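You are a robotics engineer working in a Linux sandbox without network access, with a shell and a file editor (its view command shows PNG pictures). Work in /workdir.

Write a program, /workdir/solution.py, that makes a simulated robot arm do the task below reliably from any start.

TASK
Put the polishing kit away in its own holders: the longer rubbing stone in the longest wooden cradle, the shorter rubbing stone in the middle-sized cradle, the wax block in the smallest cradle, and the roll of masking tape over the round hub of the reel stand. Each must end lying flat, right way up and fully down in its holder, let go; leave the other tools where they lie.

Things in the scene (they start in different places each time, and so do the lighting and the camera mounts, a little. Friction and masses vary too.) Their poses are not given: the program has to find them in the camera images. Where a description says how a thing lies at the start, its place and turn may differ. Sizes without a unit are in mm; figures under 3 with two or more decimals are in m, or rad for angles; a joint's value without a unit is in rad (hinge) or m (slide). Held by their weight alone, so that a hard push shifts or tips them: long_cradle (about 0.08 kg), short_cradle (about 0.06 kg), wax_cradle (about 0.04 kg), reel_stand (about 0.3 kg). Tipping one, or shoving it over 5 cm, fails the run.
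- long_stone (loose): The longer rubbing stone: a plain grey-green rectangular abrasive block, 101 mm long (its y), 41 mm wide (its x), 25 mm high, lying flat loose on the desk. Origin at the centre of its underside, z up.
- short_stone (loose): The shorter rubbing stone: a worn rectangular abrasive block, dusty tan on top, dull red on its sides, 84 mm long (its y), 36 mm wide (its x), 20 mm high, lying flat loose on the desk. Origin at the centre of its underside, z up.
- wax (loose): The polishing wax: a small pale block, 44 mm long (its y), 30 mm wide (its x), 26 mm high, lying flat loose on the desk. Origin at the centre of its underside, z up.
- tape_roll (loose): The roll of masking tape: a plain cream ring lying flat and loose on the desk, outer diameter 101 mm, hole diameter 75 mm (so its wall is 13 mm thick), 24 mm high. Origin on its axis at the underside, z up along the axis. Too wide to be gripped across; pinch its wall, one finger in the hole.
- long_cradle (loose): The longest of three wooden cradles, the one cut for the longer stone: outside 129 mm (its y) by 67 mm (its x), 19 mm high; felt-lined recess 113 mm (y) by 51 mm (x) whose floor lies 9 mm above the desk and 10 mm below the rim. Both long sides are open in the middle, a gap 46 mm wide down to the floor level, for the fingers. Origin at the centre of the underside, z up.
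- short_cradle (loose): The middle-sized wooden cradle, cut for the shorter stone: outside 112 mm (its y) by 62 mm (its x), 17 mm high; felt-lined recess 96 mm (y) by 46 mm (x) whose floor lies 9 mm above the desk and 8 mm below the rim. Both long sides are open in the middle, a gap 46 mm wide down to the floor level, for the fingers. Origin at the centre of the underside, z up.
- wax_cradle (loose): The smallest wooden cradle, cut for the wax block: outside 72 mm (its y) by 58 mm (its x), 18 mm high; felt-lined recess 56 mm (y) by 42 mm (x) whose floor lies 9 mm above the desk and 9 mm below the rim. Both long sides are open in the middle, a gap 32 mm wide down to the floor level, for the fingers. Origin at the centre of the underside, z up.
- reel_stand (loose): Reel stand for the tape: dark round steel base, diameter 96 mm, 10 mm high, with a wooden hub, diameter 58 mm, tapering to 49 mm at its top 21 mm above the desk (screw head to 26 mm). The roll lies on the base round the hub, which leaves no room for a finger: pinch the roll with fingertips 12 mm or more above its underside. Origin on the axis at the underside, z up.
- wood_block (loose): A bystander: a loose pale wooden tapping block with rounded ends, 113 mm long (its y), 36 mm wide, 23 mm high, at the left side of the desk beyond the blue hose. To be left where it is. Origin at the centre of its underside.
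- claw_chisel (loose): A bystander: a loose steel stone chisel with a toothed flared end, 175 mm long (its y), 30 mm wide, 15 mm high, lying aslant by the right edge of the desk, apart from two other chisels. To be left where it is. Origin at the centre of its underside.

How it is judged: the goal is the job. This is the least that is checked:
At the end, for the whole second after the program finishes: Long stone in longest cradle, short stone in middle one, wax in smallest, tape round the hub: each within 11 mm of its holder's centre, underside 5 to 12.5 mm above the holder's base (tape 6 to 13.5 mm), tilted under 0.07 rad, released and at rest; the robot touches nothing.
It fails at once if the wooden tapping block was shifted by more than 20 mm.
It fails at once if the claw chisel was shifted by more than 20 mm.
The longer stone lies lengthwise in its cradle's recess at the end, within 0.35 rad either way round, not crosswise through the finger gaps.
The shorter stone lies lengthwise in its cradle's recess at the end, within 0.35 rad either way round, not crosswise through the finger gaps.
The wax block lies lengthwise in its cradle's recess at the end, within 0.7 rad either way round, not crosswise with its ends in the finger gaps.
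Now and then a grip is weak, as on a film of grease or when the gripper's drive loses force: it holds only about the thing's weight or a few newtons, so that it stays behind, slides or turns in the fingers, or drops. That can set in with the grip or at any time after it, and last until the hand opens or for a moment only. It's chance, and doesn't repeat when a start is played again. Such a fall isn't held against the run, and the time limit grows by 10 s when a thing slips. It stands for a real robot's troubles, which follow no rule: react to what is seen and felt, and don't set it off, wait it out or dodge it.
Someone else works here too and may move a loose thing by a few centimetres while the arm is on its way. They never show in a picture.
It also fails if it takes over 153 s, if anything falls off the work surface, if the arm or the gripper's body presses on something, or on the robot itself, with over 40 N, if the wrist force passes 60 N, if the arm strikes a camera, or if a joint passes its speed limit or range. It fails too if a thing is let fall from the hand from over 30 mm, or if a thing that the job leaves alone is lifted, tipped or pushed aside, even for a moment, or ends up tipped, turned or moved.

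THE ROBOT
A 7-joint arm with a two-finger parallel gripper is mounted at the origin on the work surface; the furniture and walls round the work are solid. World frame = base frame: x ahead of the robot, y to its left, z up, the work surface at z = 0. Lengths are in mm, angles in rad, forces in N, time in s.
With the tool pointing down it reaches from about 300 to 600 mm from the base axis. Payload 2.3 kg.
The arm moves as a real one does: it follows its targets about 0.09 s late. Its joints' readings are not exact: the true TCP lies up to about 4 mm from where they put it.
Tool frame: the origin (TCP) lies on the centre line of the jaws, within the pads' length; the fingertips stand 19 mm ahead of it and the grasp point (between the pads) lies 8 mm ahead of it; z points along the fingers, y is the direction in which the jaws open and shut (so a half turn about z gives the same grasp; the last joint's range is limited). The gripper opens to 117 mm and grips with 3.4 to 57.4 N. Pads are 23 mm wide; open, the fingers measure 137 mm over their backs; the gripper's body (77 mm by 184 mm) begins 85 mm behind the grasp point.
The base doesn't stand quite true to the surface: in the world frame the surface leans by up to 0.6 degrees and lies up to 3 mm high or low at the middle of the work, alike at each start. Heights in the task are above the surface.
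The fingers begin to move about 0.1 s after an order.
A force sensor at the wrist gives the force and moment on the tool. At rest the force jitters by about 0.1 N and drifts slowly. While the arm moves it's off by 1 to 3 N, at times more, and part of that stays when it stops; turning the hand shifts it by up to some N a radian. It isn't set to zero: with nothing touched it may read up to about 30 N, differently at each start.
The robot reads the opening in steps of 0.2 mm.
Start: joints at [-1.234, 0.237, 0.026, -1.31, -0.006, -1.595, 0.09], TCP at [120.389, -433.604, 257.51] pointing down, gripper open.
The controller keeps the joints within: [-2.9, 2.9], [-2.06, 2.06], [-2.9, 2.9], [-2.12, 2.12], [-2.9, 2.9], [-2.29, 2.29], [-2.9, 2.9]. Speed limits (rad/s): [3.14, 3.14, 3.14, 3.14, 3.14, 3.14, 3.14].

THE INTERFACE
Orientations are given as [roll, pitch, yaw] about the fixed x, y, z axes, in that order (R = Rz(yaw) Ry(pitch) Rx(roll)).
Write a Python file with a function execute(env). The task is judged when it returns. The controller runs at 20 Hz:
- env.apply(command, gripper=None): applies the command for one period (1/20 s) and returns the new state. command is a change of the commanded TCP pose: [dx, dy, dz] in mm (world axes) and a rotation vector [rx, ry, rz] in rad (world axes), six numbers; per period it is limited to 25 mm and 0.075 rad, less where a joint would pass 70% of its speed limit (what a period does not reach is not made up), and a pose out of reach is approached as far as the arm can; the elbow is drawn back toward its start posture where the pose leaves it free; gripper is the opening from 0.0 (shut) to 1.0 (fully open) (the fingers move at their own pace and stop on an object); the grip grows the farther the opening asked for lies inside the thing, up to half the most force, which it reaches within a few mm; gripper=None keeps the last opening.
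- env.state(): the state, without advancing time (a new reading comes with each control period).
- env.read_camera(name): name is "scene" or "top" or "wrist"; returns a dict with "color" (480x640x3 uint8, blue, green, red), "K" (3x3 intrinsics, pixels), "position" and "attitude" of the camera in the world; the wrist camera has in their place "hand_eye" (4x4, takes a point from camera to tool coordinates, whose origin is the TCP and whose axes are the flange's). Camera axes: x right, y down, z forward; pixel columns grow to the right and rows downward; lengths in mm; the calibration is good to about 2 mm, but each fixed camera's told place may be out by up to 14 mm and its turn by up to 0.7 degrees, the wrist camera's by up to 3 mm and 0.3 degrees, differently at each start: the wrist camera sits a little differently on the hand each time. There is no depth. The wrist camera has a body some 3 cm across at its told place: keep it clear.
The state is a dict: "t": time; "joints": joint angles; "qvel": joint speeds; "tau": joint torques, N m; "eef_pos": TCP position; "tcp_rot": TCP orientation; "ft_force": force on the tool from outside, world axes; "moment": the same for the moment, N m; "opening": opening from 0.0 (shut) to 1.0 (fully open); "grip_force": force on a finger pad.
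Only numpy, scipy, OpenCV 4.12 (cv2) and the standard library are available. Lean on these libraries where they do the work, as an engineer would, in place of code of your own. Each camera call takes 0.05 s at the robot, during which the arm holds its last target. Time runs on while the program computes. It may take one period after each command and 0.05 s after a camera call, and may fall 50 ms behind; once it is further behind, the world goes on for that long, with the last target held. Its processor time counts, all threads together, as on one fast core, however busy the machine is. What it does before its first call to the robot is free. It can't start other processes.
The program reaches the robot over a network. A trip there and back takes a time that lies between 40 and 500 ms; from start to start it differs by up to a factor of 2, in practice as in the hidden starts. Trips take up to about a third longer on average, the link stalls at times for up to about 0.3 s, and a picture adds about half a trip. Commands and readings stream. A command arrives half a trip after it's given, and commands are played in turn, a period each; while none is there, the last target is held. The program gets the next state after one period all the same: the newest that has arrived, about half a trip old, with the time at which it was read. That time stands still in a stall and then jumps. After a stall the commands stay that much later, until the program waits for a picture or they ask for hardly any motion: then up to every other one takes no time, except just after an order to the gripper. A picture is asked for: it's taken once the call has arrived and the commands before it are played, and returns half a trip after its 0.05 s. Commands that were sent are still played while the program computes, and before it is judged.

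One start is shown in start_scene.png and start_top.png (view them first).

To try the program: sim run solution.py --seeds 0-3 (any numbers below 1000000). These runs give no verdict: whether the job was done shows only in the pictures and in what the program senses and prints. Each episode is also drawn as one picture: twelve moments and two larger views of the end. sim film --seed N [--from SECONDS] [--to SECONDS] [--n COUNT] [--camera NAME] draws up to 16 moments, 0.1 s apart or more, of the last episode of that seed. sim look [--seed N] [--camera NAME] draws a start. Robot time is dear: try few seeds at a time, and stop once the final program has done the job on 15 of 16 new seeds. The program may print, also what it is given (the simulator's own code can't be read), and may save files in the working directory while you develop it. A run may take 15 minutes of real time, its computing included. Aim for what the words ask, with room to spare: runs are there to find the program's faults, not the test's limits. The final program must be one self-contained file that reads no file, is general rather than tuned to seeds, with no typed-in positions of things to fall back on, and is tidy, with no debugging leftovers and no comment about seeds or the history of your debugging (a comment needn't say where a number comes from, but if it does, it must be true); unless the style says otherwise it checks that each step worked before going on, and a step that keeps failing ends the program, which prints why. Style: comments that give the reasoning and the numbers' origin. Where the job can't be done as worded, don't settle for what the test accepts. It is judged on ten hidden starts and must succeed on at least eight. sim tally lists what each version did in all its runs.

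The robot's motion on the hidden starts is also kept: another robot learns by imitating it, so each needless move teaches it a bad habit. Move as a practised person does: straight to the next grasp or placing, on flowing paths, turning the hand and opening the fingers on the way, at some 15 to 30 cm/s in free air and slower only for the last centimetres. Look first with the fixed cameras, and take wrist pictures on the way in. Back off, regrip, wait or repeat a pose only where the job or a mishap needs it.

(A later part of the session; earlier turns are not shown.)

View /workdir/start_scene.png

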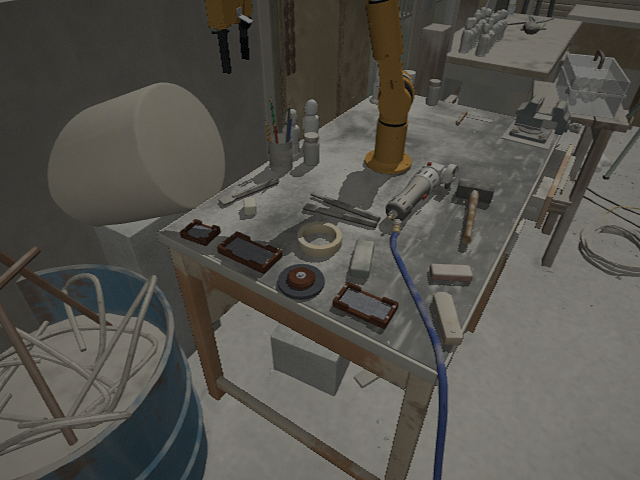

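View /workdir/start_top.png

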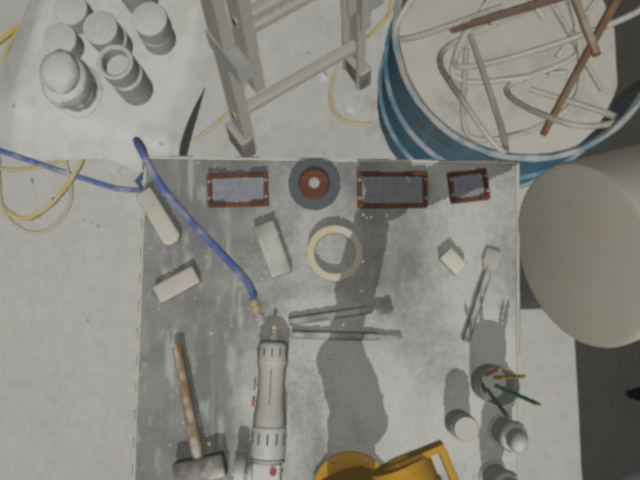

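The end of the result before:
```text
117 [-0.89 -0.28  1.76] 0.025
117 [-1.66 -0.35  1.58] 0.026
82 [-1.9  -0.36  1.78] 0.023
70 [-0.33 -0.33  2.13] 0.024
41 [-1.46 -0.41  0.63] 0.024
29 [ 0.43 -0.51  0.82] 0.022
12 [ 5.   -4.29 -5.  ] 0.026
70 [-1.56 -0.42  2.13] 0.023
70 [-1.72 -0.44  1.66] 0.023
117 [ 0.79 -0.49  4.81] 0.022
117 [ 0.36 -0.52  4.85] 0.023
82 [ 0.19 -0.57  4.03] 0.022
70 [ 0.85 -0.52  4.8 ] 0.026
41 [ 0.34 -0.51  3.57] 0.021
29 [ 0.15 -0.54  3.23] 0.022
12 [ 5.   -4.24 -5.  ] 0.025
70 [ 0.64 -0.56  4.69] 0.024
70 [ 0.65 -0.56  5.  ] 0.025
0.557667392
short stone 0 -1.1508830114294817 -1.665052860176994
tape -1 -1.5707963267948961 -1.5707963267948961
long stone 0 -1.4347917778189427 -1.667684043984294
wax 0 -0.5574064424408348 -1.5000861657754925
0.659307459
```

```bash
cd /workdir; time sim run dev.py --seeds 0-2
```

```text
seed 0: ran (37.65 s, 0.67 s of it while the program computed)
  peaks (forces smoothed over 0.04 s; joint_speed as a share of its limit): {'wrist_N': 8.14, 'joint_speed': 0.53}
  printed:
       4.15 tape [0.9  0.28 0.21] [425.72 -27.43  -0.  ] [-11.45   0.76  -0.  ]
       5.86 grip 16.498976283910597 26.995707896720447 [-1.3   2.3  -0.93] 0.3734990648378993
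       held [ 0.25  0.51 -0.03  0.02] 0.74 16.498976283910597 27.052909013578414
       7.58 reel stand [0.74 0.31 0.3 ] [538.49  44.98   0.  ] [-5.94 -1.67  0.  ]
       9.27 seat -0.9335650577528511 2.8920969060070485 [-0.08  0.01  0.07]
       11.10 short stone [0.89 0.58 0.34] [415.96 115.84   0.5 ] [ 0.43 -2.73  0.01]
       12.84 grip 36.22189046237843 29.45637345314026 [-0.39  0.05 -0.17] 1.0862250893772583
       held [-0.15  2.79  0.01 -0.  ] 0.63 36.22189046237843 28.67648184299469
       14.97 middle cradle [0.79 0.54 0.42] [552.26 188.56   1.61] [-0.8  -0.81  0.01]
       16.51 seat 0.03473646415265108 2.6655933115370196 [ 0.99 -2.74  1.03]
       19.32 long stone [0.92 0.55 0.55] [362.35 289.74  -0.  ] [-1.51 -1.58  0.02]
       21.32 grip 40.58368879030882 28.67191582918167 [-0.22 -0.57 -0.27] 0.6489749959020621
       held [ 0.52  0.45 -0.02 -0.  ] 0.55 40.58368879030882 28.6565700173378
       24.38 long cradle [0.79 0.44 0.41] [542.98 -91.42   1.56] [1.78 1.84 0.02]
       26.08 seat 0.30964955112403203 2.648760992427613 [ 0.15 -0.29  1.31]
       28.01 wax [0.95 0.38 0.  ] [ 456.61 -137.74    1.72] [ 1.53 -0.95  0.03]
       30.32 grip 30.342944889950523 28.547029495239258 [0.02 0.03 0.02] 0.38229621640806144
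       held [ 2.5  -0.05  0.   -0.  ] 0.69 30.342944889950523 28.546249866485596
       32.26 wax cradle [0.83 0.27 0.27] [ 498.56 -240.32    1.67] [2.78 2.24 0.01]
       34.02 seat -0.015020980593405397 2.67050153899112 [-0.06 -0.09  0.98]
    data/r5_30718.pkl
seed 1: ran (38.69 s, 0.53 s of it while the program computed)
  peaks (forces smoothed over 0.04 s; joint_speed as a share of its limit): {'wrist_N': 10.0, 'joint_speed': 0.41}
  printed:
       3.98 long stone [0.86 0.41 0.38] [ 395.63 -191.63    2.23] [  5.17 -17.85  -0.  ]
       6.08 grip 40.58368879030882 28.695615828037262 [-0.39  0.53 -0.34] 1.0150598669742437
       held [-0.11  0.67  0.01 -0.  ] 0.63 40.58368879030882 28.69542807340622
       8.50 long cradle [0.81 0.47 0.38] [550.04  45.63   1.52] [  5.47 -11.1   -0.  ]
       10.14 seat 3.5820540463712263 6.46456277645059 [ 0.51 -0.94  4.58]
       12.57 wax [0.95 0.32 0.  ] [438.18 108.76   2.65] [ 1.91 -2.32 -0.  ]
       14.62 grip 30.342944889950523 28.593835830688477 [-0.02  0.11 -0.36] -0.25098907966997697
       held [-1.24 -0.25 -0.01 -0.  ] 0.74 30.342944889950523 28.588238060474396
       16.92 wax cradle [0.84 0.36 0.34] [548.69 -98.57   1.53] [1.72 1.32 0.01]
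       18.57 seat -0.30694129251532587 2.984238363309905 [ 0.06 -0.02  0.69]
       20.68 short stone [0.91 0.45 0.43] [438.98 -54.53   0.79] [ 0.86 -0.94 -0.  ]
       22.43 grip 36.22189046237843 29.664359092712402 [-0.34  0.11 -0.33] 1.1166795047722675
       held [-2.11 -0.34 -0.02 -0.  ] 0.71 36.22189046237843 28.688463270664215
       24.69 middle cradle [0.8  0.52 0.42] [543.1  186.01   1.67] [ 0.95 -1.81 -0.  ]
       26.47 seat -0.23319880136753213 2.566991496333066 [ 0.37 -1.59  0.77]
       28.78 tape [0.9  0.28 0.28] [366.77 298.65  -0.  ] [-1.14  1.46 -0.  ]
       30.40 grip 15.361115850537452 29.324947120148863 [-0.1  -0.16 -0.1 ] 0.060007966483837105
       held [-0.55  3.74 -0.02 -0.  ] 0.71 15.361115850537452 29.306074036323935
       33.57 reel stand [0.63 0.27 0.27] [ 525.74 -223.77   -0.  ] [ 0.09  0.94 -0.  ]
       35.12 seat -0.055889011881127715 2.629659609555267 [0.29 0.04 0.94]
    data/r6_29715.pkl
seed 2: ran (40.81 s, 0.58 s of it while the program computed)
  peaks (forces smoothed over 0.04 s; joint_speed as a share of its limit): {'wrist_N': 9.67, 'joint_speed': 0.45}; upsets: ['long_stone was moved 19 mm at 2.9 s']
  printed:
       4.24 long stone [0.91 0.46 0.42] [ 412.51 -166.77    0.88] [ 1.8  -9.07  0.  ]
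       6.50 grip 40.58368879030882 28.702875673770905 [ 0.07 -0.28 -0.34] -0.7853156336704012
       held [-1.53  1.4   0.01 -0.  ] 0.62 40.58368879030882 28.695852756500244
       8.68 long cradle [0.79 0.5  0.49] [543.68 -72.92   1.51] [-16.46   3.49   0.  ]
       10.34 seat -0.2980642618172098 4.252451923256603 [-0.02  0.04  0.7 ]
       12.58 wax [0.91 0.33 0.28] [416.89 -28.49   0.95] [-14.17  -1.14  -0.03]
       14.73 grip 30.342944889950523 29.870080947875977 [0.03 0.02 0.01] 1.1958374172306394
       held [-0.66  0.74 -0.02  0.  ] 0.66 30.342944889950523 28.610791862010956
       16.79 wax cradle [0.85 0.47 0.3 ] [538.67  67.37   1.61] [-8.83 -1.38  0.01]
       18.43 seat -0.00840100521354259 3.834824468131613 [ 0.04 -0.04  0.99]
       21.37 tape [0.94 0.32 0.17] [353.57 281.6    0.  ] [-2.13 -2.06  0.  ]
       23.07 grip 15.55075925609964 28.672411705574632 [-0.67 -0.59 -0.5 ] 0.40117086012899605
       held [ 2.47  0.04 -0.02 -0.04] 0.79 15.55075925609964 28.623205598451023
       25.44 reel stand [0.76 0.32 0.24] [553.31 188.94   0.  ] [-1.69 -4.17  0.  ]
       27.47 seat -0.4905437239969146 2.8323826172750683 [ 0.61 -0.99  0.51]
       29.56 short stone [0.94 0.6  0.49] [426.39 111.59   2.91] [ 1.26 -1.64  0.  ]
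       31.62 grip 36.22189046237843 28.690951466560364 [-0.13 -0.1  -0.08] -0.24673838580339602
       held [-0.89  2.3   0.05 -0.  ] 0.83 36.22189046237843 28.68165135383606
       34.88 middle cradle [0.83 0.53 0.44] [ 524.76 -232.67    1.63] [-0.21  3.63  0.01]
       36.66 seat -0.040721520460920146 3.5819137758288893 [ 0.07 -0.29  0.96]
    data/r7_29014.pkl
seed 0 drawn, picture: /workdir/pics/film_8_0.png
seed 1 drawn, picture: /workdir/pics/film_8_1.png
seed 2 drawn, picture: /workdir/pics/film_8_2.png
3 run

real	0m56.121s
user	0m0.033s
sys	0m0.007s
```

View /workdir/pics/film_8_1.png

```bash
cd /workdir; cat > show.py <<'E'
import sys,pickle,cv2,numpy as np,glob
P,L=pickle.load(open(glob.glob('data/r%s_*'%sys.argv[1])[0],'rb'))
ims=[]
for c in P:
    if c['name']=='wrist':
        i=c['color'].copy();cv2.putText(i,'%.1f'%c['state']['t'],(10,470),0,1,(255,255,255),2);ims.append(i)
if len(sys.argv)>2: ims=ims[int(sys.argv[2]):int(sys.argv[3])]
ims+=[0*ims[0]]*(-len(ims)%3)
cv2.imwrite('a.png',np.vstack([np.hstack(ims[i:i+3]) for i in range(0,len(ims),3)]))
E
cat > log.py <<'E'
import sys,pickle,numpy as np,glob
np.set_printoptions(precision=1,suppress=True,linewidth=200)
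P,L=pickle.load(open(glob.glob('data/r%s_*'%sys.argv[1])[0],'rb'))
p=np.array([120.389,-433.604,257.51])
for k,(c,g,s) in enumerate(L):
    p=p+c[:3]
    if float(sys.argv[2])<s['t']<float(sys.argv[3]): print('%.2f'%s['t'],p,s['eef_pos'],s['ft_force'],'%.1f %.1f'%(s['opening']*117,s['grip_force']),'' if g is None else round(g*117),'PIC' if any(q['k']==k+1 for q in P) else '')
E
python3 show.py 6; python3 log.py 6 3.2 11.2; python3 log.py 5 15 17
```

View /workdir/a.png

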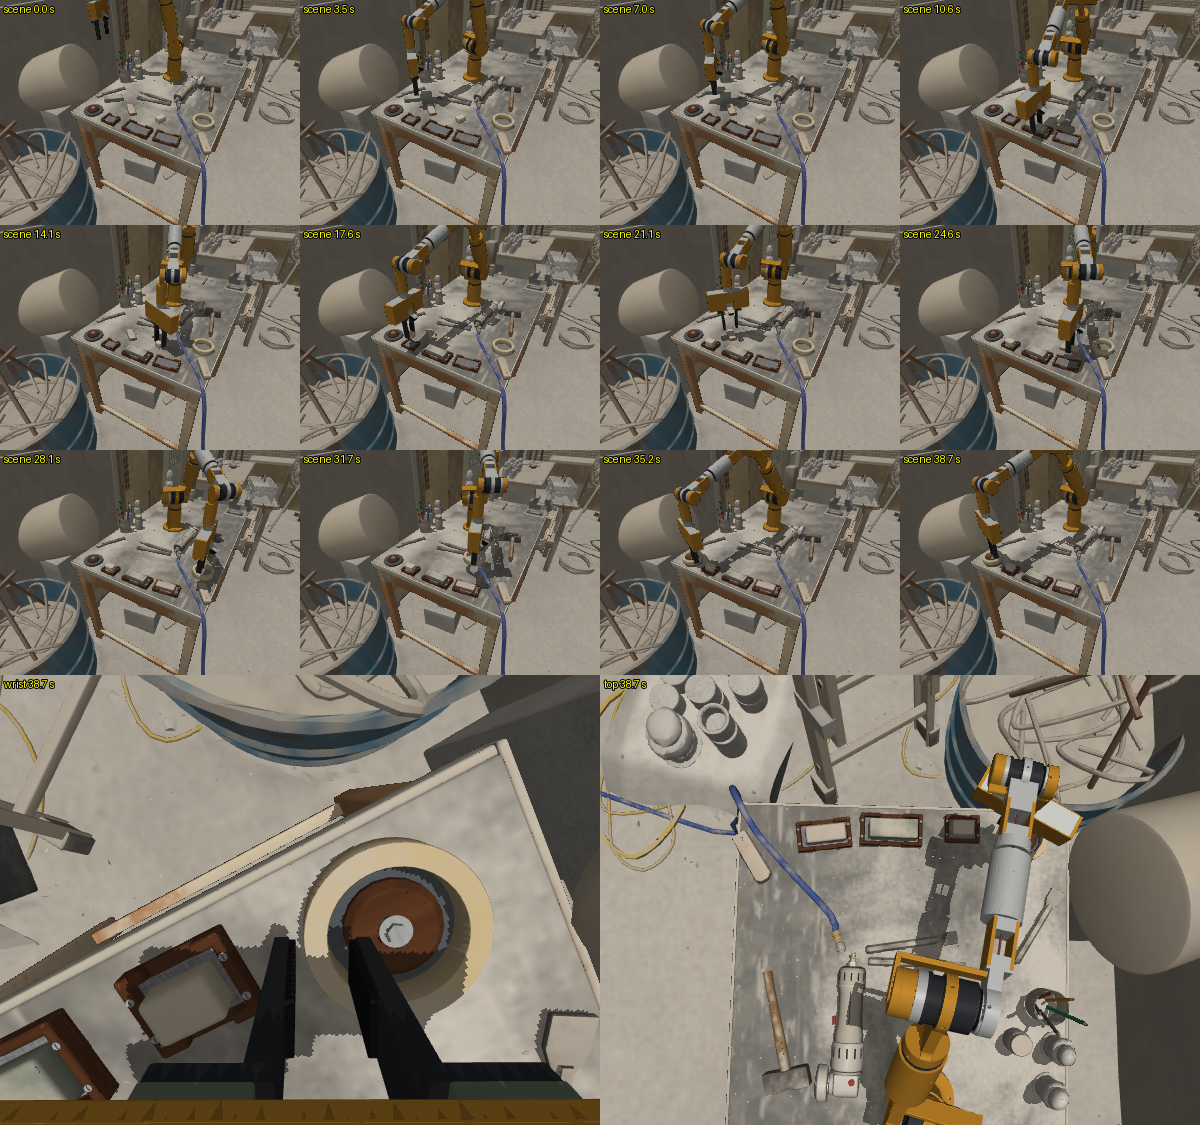

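```text
3.22 [ 390.5 -173.8   88.3] [ 393.1 -169.8  137. ] [ 2.5 -3.5 -3.2] 117.0 0.0  
3.27 [ 390.5 -173.8   85.6] [ 393.1 -169.8  128.7] [ 2.  -3.6 -3.2] 117.0 0.0  
3.33 [ 390.5 -173.8   84.2] [ 393.2 -169.8  117.8] [ 1.2 -3.7 -3.6] 117.0 0.0  
3.38 [ 390.5 -173.8   83.6] [ 393.1 -169.8  111.2] [ 1.8 -3.9 -3.4] 117.0 0.0  
3.42 [ 390.5 -173.8   83.5] [ 393.1 -169.7  104. ] [ 2.7 -3.3 -3.1] 117.0 0.0  
3.48 [ 390.5 -173.8   83.5] [ 392.9 -169.7   96.8] [ 2.5 -3.6 -3.6] 117.0 0.0  
3.53 [ 390.5 -173.8   83.5] [ 392.8 -169.9   92.1] [ 1.3 -3.4 -3.7] 117.0 0.0  
3.58 [ 390.5 -173.8   83.5] [ 392.5 -170.4   88.7] [ 1.9 -3.6 -3.9] 117.0 0.0  PIC
4.03 [ 390.6 -174.3   83.1] [ 388.9 -174.6   82.9] [ 1.8 -3.6 -3. ] 117.0 0.0 57 
4.09 [ 391.2 -176.3   81.4] [ 389.1 -174.1   82.8] [ 1.9 -3.3 -3.2] 117.0 0.0  
4.14 [ 392.3 -180.3   78.1] [ 389.1 -174.    82.8] [ 2.  -3.4 -3. ] 117.0 0.0  
4.19 [ 393.7 -185.1   73.5] [ 389.2 -173.8   82.8] [ 1.8 -3.7 -3.1] 117.0 0.0  
4.22 [ 394.9 -189.1   68.5] [ 389.2 -173.7   82.7] [ 2.  -3.7 -3.2] 117.0 0.0  
4.28 [ 395.5 -191.1   63.5] [ 389.4 -173.6   82.6] [ 1.9 -3.4 -3.1] 117.0 0.0  
4.34 [ 395.6 -191.6   58.5] [ 389.9 -174.2   81.7] [ 1.6 -3.6 -2.5] 111.9 0.0  
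4.39 [ 395.6 -191.6   53.7] [ 390.7 -174.9   79.6] [ 1.5 -3.5 -1.9] 102.2 0.0  
4.42 [ 395.6 -191.6   49.4] [ 391.9 -176.4   77.2] [ 2.1 -3.8 -2.2] 95.0 0.0  
4.47 [ 395.6 -191.6   46.3] [ 394.1 -181.2   72.8] [ 1.9 -3.9 -2.4] 83.4 0.0  
4.52 [ 395.6 -191.6   44.3] [ 396.2 -185.6   68.7] [ 2.5 -3.5 -2.5] 73.6 0.0  
4.58 [ 395.6 -191.6   43. ] [ 396.3 -191.    63.2] [ 2.6 -3.9 -2.4] 62.2 0.0  
4.62 [ 395.6 -191.6   42. ] [ 395.4 -194.7   59.3] [ 2.4 -4.5 -2.2] 58.8 0.0  
4.68 [ 395.6 -191.6   40.9] [ 395.8 -197.    54.4] [ 1.8 -5.2 -3.1] 57.5 0.0  
4.73 [ 395.6 -191.6   39.8] [ 396.4 -196.    50.3] [ 2.2 -3.9 -2.7] 57.3 0.0  
4.79 [ 395.6 -191.6   38.7] [ 397.1 -193.4   46.6] [ 1.6 -4.2 -2.9] 57.1 0.0  
4.83 [ 395.6 -191.6   37.7] [ 397.8 -192.    45.2] [ 2.6 -4.  -3.4] 57.1 0.0  
4.88 [ 395.6 -191.6   36.6] [ 398.3 -190.    43.9] [ 2.2 -3.9 -2.5] 57.1 0.0  
4.92 [ 395.6 -191.6   35.5] [ 398.6 -189.4   42.8] [ 2.2 -3.4 -2.9] 57.1 0.0  
4.97 [ 395.6 -191.6   34.4] [ 397.7 -190.3   41.7] [ 1.8 -4.3 -2.5] 57.1 0.0  
5.03 [ 395.6 -191.6   33.4] [ 396.8 -191.2   40.5] [ 1.8 -4.  -2.6] 57.1 0.0  
5.08 [ 395.6 -191.6   32.3] [ 396.3 -192.    39.7] [ 1.7 -3.5 -2.7] 57.1 0.0  
5.12 [ 395.6 -191.6   31.2] [ 396.  -192.5   39. ] [ 2.1 -3.8 -2.4] 57.1 0.0  
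5.17 [ 395.6 -191.6   30.1] [ 395.4 -193.2   37.9] [ 1.8 -4.1 -2.4] 57.1 0.0  
5.22 [ 395.6 -191.6   29. ] [ 395.3 -193.1   36.5] [ 2.1 -3.4 -2.6] 57.1 0.0  
5.28 [ 395.6 -191.6   28. ] [ 395.5 -192.7   35.4] [ 2.3 -3.6 -2.7] 57.1 0.0  
5.33 [ 395.6 -191.6   26.9] [ 395.5 -192.4   34.3] [ 1.7 -3.7 -2.4] 57.1 0.0  
5.37 [ 395.6 -191.6   25.8] [ 395.5 -192.3   33.4] [ 1.9 -3.8 -2.6] 57.1 0.0  
5.42 [ 395.6 -191.6   24.8] [ 395.6 -192.1   32.3] [ 2.  -4.  -2.9] 57.1 0.0  
5.48 [ 395.6 -191.6   24.1] [ 395.6 -191.9   30.8] [ 1.8 -3.7 -2.7] 57.1 0.0  
5.53 [ 395.6 -191.6   23.7] [ 395.6 -191.8   29.9] [ 2.2 -3.9 -2.5] 57.1 0.0  
5.58 [ 395.6 -191.6   23.7] [ 395.7 -191.7   28.8] [ 2.2 -3.9 -2.7] 57.1 0.0  
5.64 [ 395.6 -191.6   23.7] [ 395.7 -191.7   27.4] [ 1.9 -3.8 -2.9] 57.1 0.0 31 
5.69 [ 395.6 -191.6   23.7] [ 395.7 -191.6   26.3] [ 1.7 -3.9 -2.9] 57.1 0.0  
5.73 [ 395.6 -191.6   23.7] [ 395.7 -191.6   25.4] [ 1.7 -3.6 -2.7] 57.1 0.0  
5.78 [ 395.6 -191.6   23.7] [ 395.6 -191.6   24.7] [ 1.7 -3.7 -2.8] 57.1 0.0  
5.82 [ 395.6 -191.6   23.7] [ 395.6 -191.5   24.1] [ 1.8 -4.  -3. ] 57.1 0.0  
5.88 [ 395.6 -191.6   23.7] [ 395.6 -191.5   23.7] [ 1.8 -4.  -2.8] 57.1 0.0  
5.93 [ 395.6 -191.6   23.7] [ 395.4 -191.5   23.5] [ 1.8 -3.9 -2.8] 57.1 0.0  
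5.95 [ 395.6 -191.6   23.7] [ 395.3 -191.4   23.5] [ 1.6 -3.8 -2.9] 56.1 0.0  
6.00 [ 395.6 -191.6   23.7] [ 395.2 -191.4   23.4] [ 1.3 -4.2 -2.6] 48.9 0.0  
6.08 [ 395.6 -191.6   23.7] [ 395.2 -191.1   23.3] [ 2.3 -4.  -1.8] 40.6 28.7  
6.12 [ 395.6 -191.6   24.1] [ 395.2 -191.1   23.3] [ 2.5 -4.1 -1.9] 40.6 28.7  
6.17 [ 395.6 -191.6   25.8] [ 395.2 -191.1   23.3] [ 2.7 -4.2 -1.4] 40.6 28.7  
6.22 [ 395.6 -191.6   29.6] [ 395.2 -191.1   23.3] [ 3.  -4.1 -0.6] 40.6 28.7  
6.28 [ 395.6 -191.6   35.5] [ 395.1 -191.1   23.3] [ 2.8 -4.1 -0.7] 40.6 28.7  
6.32 [ 395.6 -191.6   42.7] [ 395.1 -191.1   23.3] [ 2.6 -4.1 -0.8] 40.6 28.7  
6.37 [ 395.7 -191.5   50.4] [ 395.1 -191.1   23.3] [ 2.2 -4.  -0.6] 40.6 28.7  
6.43 [ 396.1 -190.7   58. ] [ 395.1 -191.1   23.3] [ 2.6 -3.8 -2.2] 40.6 28.7  
6.47 [ 396.9 -188.6   65.6] [ 394.7 -190.9   23.4] [ 3.  -4.2 -4.5] 40.6 28.7  
6.53 [ 398.6 -184.8   72.9] [ 393.1 -190.5   23.8] [ 2.2 -4.2 -5.2] 40.6 28.7  
6.59 [ 401.2 -178.8   78.8] [ 391.5 -190.1   26.7] [ 1.8 -3.7 -7. ] 40.6 28.7  
6.63 [ 404.7 -170.7   82.6] [ 391.  -190.3   31.5] [ 2.  -4.2 -5.9] 40.6 28.7  
6.68 [ 409.  -160.9   84.3] [ 391.4 -190.6   38.8] [ 1.  -4.7 -5.4] 40.6 28.7  
6.73 [ 413.9 -149.7   84.7] [ 392.6 -190.8   46.5] [ 1.6 -5.1 -4.7] 40.6 28.7  
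6.78 [ 419.  -138.    84.7] [ 393.8 -190.4   54.4] [ 1.3 -4.  -5.3] 40.6 28.7  
6.83 [ 424.2 -126.1   84.7] [ 394.7 -188.5   62. ] [ 1.2 -4.1 -6.3] 40.6 28.7  
6.88 [ 429.4 -114.2   84.7] [ 396.2 -185.1   69. ] [ 1.9 -4.6 -5.1] 40.6 28.7  
6.92 [ 434.6 -102.2   84.7] [ 397.8 -182.1   73.1] [ 0.7 -4.2 -4.8] 40.6 28.7  
6.97 [439.7 -90.3  84.7] [ 400.6 -176.2   77.8] [ 0.8 -4.4 -3.6] 40.6 28.7  
7.02 [444.9 -78.4  84.7] [ 403.8 -168.6   80.4] [ 0.9 -6.2 -4.5] 40.6 28.7  
7.07 [450.1 -66.5  84.7] [ 408.2 -158.3   81.3] [ 1.7 -5.8 -4.9] 40.6 28.7  
7.10 [455.3 -54.6  84.7] [ 411.5 -150.4   81.7] [ 0.7 -4.5 -5. ] 40.6 28.7  
7.15 [460.5 -42.6  84.7] [ 417.1 -137.3   82.6] [ 0.9 -3.2 -5.2] 40.6 28.7  
7.24 [465.7 -30.7  84.7] [ 429.  -112.1   84.1] [ 1.6 -5.4 -6.2] 40.6 28.7  
7.29 [470.9 -18.8  84.7] [434.6 -98.8  84.4] [ 1.6 -5.1 -5.4] 40.6 28.7  
7.33 [476.1  -6.9  84.7] [438.7 -89.3  84.4] [ 0.7 -5.2 -4.7] 40.6 28.7  
7.38 [481.3   5.   84.7] [443.6 -78.1  84.4] [ 0.1 -5.4 -5.1] 40.6 28.7  
7.42 [486.4  16.8  84.6] [447.  -70.6  84.5] [ 0.8 -5.3 -5.3] 40.6 28.7  
7.42 [491.2  27.9  84.2] [447.8 -68.8  84.5] [ 0.7 -5.2 -5.1] 40.6 28.7  
7.47 [495.5  37.8  83.3] [452.9 -57.6  84.5] [ 1.  -5.3 -3.8] 40.6 28.7  
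7.58 [499.   45.8  81.8] [463.2 -35.2  84.5] [-0.1 -6.  -5.1] 40.6 28.7  
7.62 [501.6  51.8  79.9] [467.6 -25.1  84.5] [-0.3 -5.8 -5.9] 40.6 28.7  
7.67 [503.3  55.6  77.8] [472.9 -13.   84.5] [ 0.1 -7.  -5.2] 40.6 28.7  
7.73 [504.2  57.7  75.9] [479.9   2.8  84.4] [-0.3 -6.2 -3.9] 40.6 28.7  
7.77 [504.5  58.5  74.4] [483.4  10.6  84.4] [ 0.2 -6.5 -4. ] 40.6 28.7  
7.82 [504.6  58.7  73.5] [488.4  22.1  84.1] [-0.9 -5.2 -3.4] 40.6 28.7  
7.88 [504.6  58.7  73.1] [493.6  34.8  83.1] [ 0.2 -5.1 -5.1] 40.6 28.7  
7.92 [504.6  58.7  73. ] [497.1  45.1  81.7] [-0.2 -5.9 -4.1] 40.6 28.7  
7.99 [504.6  58.7  73. ] [500.   54.4  79.2] [ 0.1 -4.  -4.1] 40.6 28.7  
8.02 [504.6  58.7  73. ] [500.6  56.1  78.2] [-0.4 -4.7 -4.4] 40.6 28.7  
8.06 [504.6  58.7  73. ] [501.3  58.3  76.4] [-0.8 -4.6 -5.2] 40.6 28.7  PIC
8.55 [504.8  58.6  73. ] [504.7  55.7  73.1] [-0.7 -5.6 -4.9] 40.6 28.7  
8.60 [505.8  58.3  73. ] [504.6  56.3  73.1] [-0.7 -5.2 -5.2] 40.6 28.7  
8.65 [508.3  57.6  73. ] [504.7  56.6  73.1] [-0.6 -5.7 -5.1] 40.6 28.7  
8.70 [512.9  56.3  73. ] [504.7  56.9  73.1] [-0.6 -5.9 -5.1] 40.6 28.7  
8.74 [519.5  54.4  73. ] [504.7  57.3  73.1] [-0.4 -5.8 -5.1] 40.6 28.7  
8.80 [527.3  52.1  73. ] [504.7  57.7  73. ] [-0.6 -5.7 -5.2] 40.6 28.7  
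8.85 [535.2  49.8  73. ] [504.8  58.1  73. ] [-0.4 -5.7 -5. ] 40.6 28.7  
8.91 [541.8  47.9  73. ] [504.9  58.4  73.1] [-0.9 -5.7 -4.8] 40.6 19.5  
8.96 [546.3  46.6  72.6] [505.1  58.3  73.2] [-0.9 -5.8 -7.4] 40.6 28.7  
8.97 [548.8  45.9  70.9] [505.3  58.3  73. ] [-3.3 -6.1 -4.8] 40.6 28.7  
9.03 [549.8  45.6  67.6] [509.1  58.6  72.7] [-1.2 -6.4 -6. ] 40.6 28.7  
9.08 [550.   45.5  63.1] [515.8  58.8  73.1] [-0.9 -5.9 -5. ] 40.6 28.7  
9.13 [550.   45.5  58.1] [523.3  57.4  73.1] [-0.8 -5.  -4.7] 40.6 28.7  
9.21 [550.   45.5  53.2] [535.   52.7  73. ] [-0.1 -5.5 -4.1] 40.6 28.7  
9.25 [550.   45.5  48.8] [541.7  50.1  72.7] [ 0.2 -5.4 -4.6] 40.6 28.7  
9.30 [550.   45.5  45.3] [547.8  46.4  72.4] [ 1.9 -6.4 -4.5] 40.6 28.7  
9.36 [550.   45.5  43.1] [550.   44.6  70.4] [ 0.6 -7.  -4.3] 40.6 28.7  
9.41 [550.   45.5  41.8] [550.1  45.5  66.7] [-0.7 -5.2 -6. ] 40.6 28.7  
9.46 [550.   45.5  40.7] [550.1  46.7  63.2] [-0.5 -5.3 -5.2] 40.6 28.7  
9.51 [550.   45.5  39.7] [550.8  47.5  59.1] [-0.5 -5.5 -4.6] 40.6 28.7  
9.56 [550.   45.5  38.6] [551.4  48.   54. ] [ 0.  -5.  -4.9] 40.6 28.7  
9.60 [550.   45.5  37.5] [551.7  48.1  50. ] [-0.4 -5.2 -5.2] 40.6 28.7  
9.65 [550.   45.5  36.5] [551.8  47.9  46.3] [-0.  -6.  -5.5] 40.6 28.7  
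9.68 [550.   45.5  35.4] [551.6  47.7  44.5] [ 0.1 -5.9 -5.5] 40.6 28.7  
9.73 [550.   45.5  34.3] [551.2  47.2  42.6] [-0.3 -5.6 -5. ] 40.6 28.7  
9.80 [550.   45.5  33.2] [551.   46.3  41. ] [-0.8 -6.1 -4.5] 40.6 28.7  
9.86 [550.   45.5  32.3] [550.9  46.   39.8] [-0.5 -5.9 -5. ] 40.6 28.7  
9.91 [550.   45.5  31.6] [550.8  45.5  38.7] [-0.8 -5.8 -5.2] 40.6 28.7  
9.96 [550.   45.5  31.2] [550.7  45.   37.6] [-0.8 -6.  -5.3] 40.6 28.7  
10.00 [550.   45.5  31.1] [550.6  44.7  36.7] [-0.4 -5.8 -5.4] 40.6 28.7  
10.05 [550.   45.5  31.1] [550.6  44.5  36. ] [-0.4 -4.9 -1.8] 40.6 28.7  
10.08 [550.   45.5  31.1] [550.6  44.5  35.9] [-0.2 -5.5 -1.3] 40.6 28.7  
10.09 [550.   45.5  31.1] [550.6  44.5  35.9] [-0.3 -5.2 -0.8] 40.6 28.7  
10.14 [550.   45.5  31.1] [550.5  44.6  35.7] [-0.3 -5.8  1.5] 40.6 28.7  
10.25 [550.   45.5  31.1] [550.6  44.8  35.2] [-2.6 -5.9  5.8] 40.6 28.7 51 
10.29 [550.   45.5  31.1] [550.6  44.8  35.2] [-2.7 -5.7  7.2] 40.6 28.7  
10.34 [550.   45.5  31.1] [550.6  44.8  35.2] [-2.9 -5.6  7.4] 40.6 28.7  
10.41 [550.   45.5  31.1] [550.6  44.8  35.2] [-2.9 -5.6  7.4] 40.6 28.7  
10.46 [550.   45.5  31.1] [550.6  44.8  35.2] [-2.9 -5.6  7.2] 40.6 28.7  
10.51 [550.   45.5  31.5] [550.6  44.8  35.2] [-2.7 -5.6  7.2] 40.6 28.7  
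10.54 [550.   45.5  33.4] [550.6  44.8  35.2] [-2.7 -5.7  7.1] 40.6 28.7  
10.59 [550.   45.5  37.3] [551.1  45.1  34.5] [ 0.3 -5.9 -1.8] 42.3 0.0  
10.65 [549.9  45.6  43.5] [551.8  45.5  31.8] [-0.1 -5.7 -3.6] 48.2 0.0  
10.69 [549.5  45.8  51. ] [551.3  45.2  31.5] [-0.4 -6.2 -2.9] 49.9 0.0  
10.74 [548.4  46.4  59. ] [550.8  44.7  31.1] [-0.2 -5.9 -3. ] 50.6 0.0 46 
10.78 [546.4  47.6  66.5] [550.7  44.4  31. ] [-0.2 -5.8 -3.1] 50.8 0.0  
10.83 [543.2  49.4  72.7] [550.2  44.6  31.1] [-0.2 -5.5 -2.7] 51.0 0.0  
10.87 [539.   51.9  76.7] [549.7  44.8  31. ] [-0.4 -5.6 -2.7] 51.0 0.0  
10.90 [533.7  54.9  78.5] [548.9  44.9  31. ] [ 0.9 -5.5 -2.9] 51.0 0.0  
10.97 [527.8  58.3  78.9] [545.5  44.5  34.2] [ 0.  -5.6 -3.6] 51.0 0.0  
11.03 [521.6  61.9  78.9] [545.4  44.2  41.2] [-1.2 -6.1 -3.5] 51.0 0.0  
11.08 [515.3  65.6  78.9] [546.3  44.   51.5] [-0.2 -6.2 -1.9] 50.1 0.0  
11.12 [509.   69.2  78.9] [545.4  44.7  58.4] [ 0.3 -6.2 -2.9] 47.8 0.0  
11.16 [502.6  72.8  78.9] [544.   45.8  63.4] [-0.1 -6.3 -3.3] 46.8 0.0  
15.03 [513.4 188.5  72.2] [513.2 188.3  72.1] [ -1.1  -7.  -12.5] 36.2 28.7  
15.07 [514.9 188.5  72.2] [513.3 188.4  72.2] [ -1.1  -6.9 -12.4] 36.2 28.7  
15.12 [518.7 188.5  72.2] [513.3 188.4  72.2] [ -1.2  -6.9 -12.4] 36.2 28.7  
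15.18 [524.9 188.6  72.2] [513.3 188.5  72.2] [ -1.2  -6.9 -12.3] 36.2 28.7  
15.22 [532.7 188.6  72.2] [513.4 188.5  72.2] [ -1.2  -6.9 -12.2] 36.2 28.7  
15.26 [540.5 188.7  71.8] [513.5 188.5  72.2] [ -1.4  -7.  -12.5] 36.2 28.7  
15.31 [546.7 188.7  70.2] [513.7 188.3  72.3] [ -1.6  -7.  -12.6] 36.2 28.7  
15.38 [550.4 188.7  67. ] [515.6 188.2  72.1] [ -1.7  -7.8 -12.6] 36.2 28.7  
15.39 [551.9 188.7  62.5] [516.6 188.5  72. ] [ -2.   -7.9 -12.5] 36.2 28.7  
15.43 [552.3 188.7  57.7] [520.3 189.5  72.1] [ -2.   -7.1 -12.6] 36.2 28.7  
15.49 [552.3 188.7  52.9] [528.  191.   72.2] [ -1.9  -7.  -11.7] 36.2 28.7  
15.54 [552.3 188.7  48.2] [535.3 192.2  71.9] [ -1.6  -6.9 -12. ] 36.2 28.7  
15.62 [552.3 188.7  44.3] [548.1 192.6  68.9] [  3.2  -5.3 -11.9] 36.2 28.7  
15.68 [552.3 188.7  41.4] [550.9 190.5  65.6] [ -0.   -7.1 -11.4] 36.2 28.7  
15.72 [552.3 188.7  39.7] [552.4 187.8  60.7] [  0.2  -7.8 -12.8] 36.2 28.7  
15.77 [552.3 188.7  38.5] [552.6 186.2  57.6] [ -0.8  -7.3 -12.5] 36.2 28.7  
15.80 [552.3 188.7  37.5] [552.8 185.6  55.3] [ -2.   -7.5 -11.2] 36.2 28.7  
15.88 [552.3 188.7  36.4] [554.3 186.3  48.6] [ -0.6  -7.1 -12.7] 36.2 28.7  
15.93 [552.3 188.7  35.4] [554.5 187.8  44.7] [ -0.4  -6.8 -13.6] 36.2 28.7  
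15.97 [552.3 188.7  34.3] [553.8 190.   41.8] [ -0.8  -6.5 -12.9] 36.2 28.7  
16.02 [552.3 188.7  33.3] [553.2 191.3  40.2] [ -1.2  -7.  -12.7] 36.2 28.7  
16.07 [552.3 188.7  32.3] [552.5 192.2  38.9] [ -0.9  -7.  -12.4] 36.2 28.7  
16.12 [552.3 188.7  31.3] [552.1 192.8  37.8] [ -0.9  -6.7 -12.2] 36.2 28.7  
16.18 [552.3 188.7  30.6] [551.9 192.9  36.6] [ -1.2  -6.4 -12.4] 36.2 28.7  
16.23 [552.3 188.7  30.3] [552.1 191.8  35.5] [ -0.8  -7.  -12.4] 36.2 28.7  
16.27 [552.3 188.7  30.2] [552.2 190.8  34.5] [ -1.   -7.2 -12.1] 36.2 28.7  
16.30 [552.3 188.7  30.2] [552.4 189.9  33.8] [ -1.   -7.2 -12.4] 36.2 28.7  
16.35 [552.3 188.7  30.2] [552.8 188.5  32.7] [ -1.4  -7.2 -12.1] 36.2 28.7  
16.40 [552.3 188.7  30.2] [553.2 187.   31.7] [ -1.8  -7.1 -12.4] 36.2 28.7  
16.40 [552.3 188.7  30.2] [553.2 187.   31.7] [ -1.8  -7.1 -12.4] 36.2 28.7  
16.51 [552.3 188.7  30.2] [553.3 186.   31.2] [-0.4 -6.9 -9.8] 36.2 28.7  
16.57 [552.3 188.7  30.2] [552.9 186.2  31.2] [-0.3 -7.2 -9.6] 36.2 28.7 46 
16.61 [552.3 188.7  30.2] [552.8 186.4  31.2] [-0.2 -7.4 -9.6] 36.2 28.7  
16.66 [552.3 188.7  30.2] [552.6 186.5  31.1] [-0.4 -7.5 -9. ] 36.2 28.7  
16.73 [552.3 188.7  30.2] [552.5 186.6  31.1] [-0.3 -7.4 -8.4] 36.2 28.7  
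16.77 [552.3 188.7  30.2] [552.5 186.6  31.1] [-0.4 -7.4 -7.6] 36.2 28.7  
16.82 [552.3 188.7  30.6] [552.5 186.6  31.1] [-0.2 -7.4 -7. ] 36.2 28.7  
16.87 [552.3 188.7  32.4] [552.5 186.6  31.1] [-0.2 -7.3 -6.5] 36.2 28.7  
16.92 [552.3 188.7  36.3] [552.  187.7  30.2] [ -0.6  -7.6 -10.2] 40.0 0.0  
16.97 [552.2 188.8  42.4] [550.8 189.6  29.4] [ -1.9  -6.8 -10.1] 44.0 0.0
```

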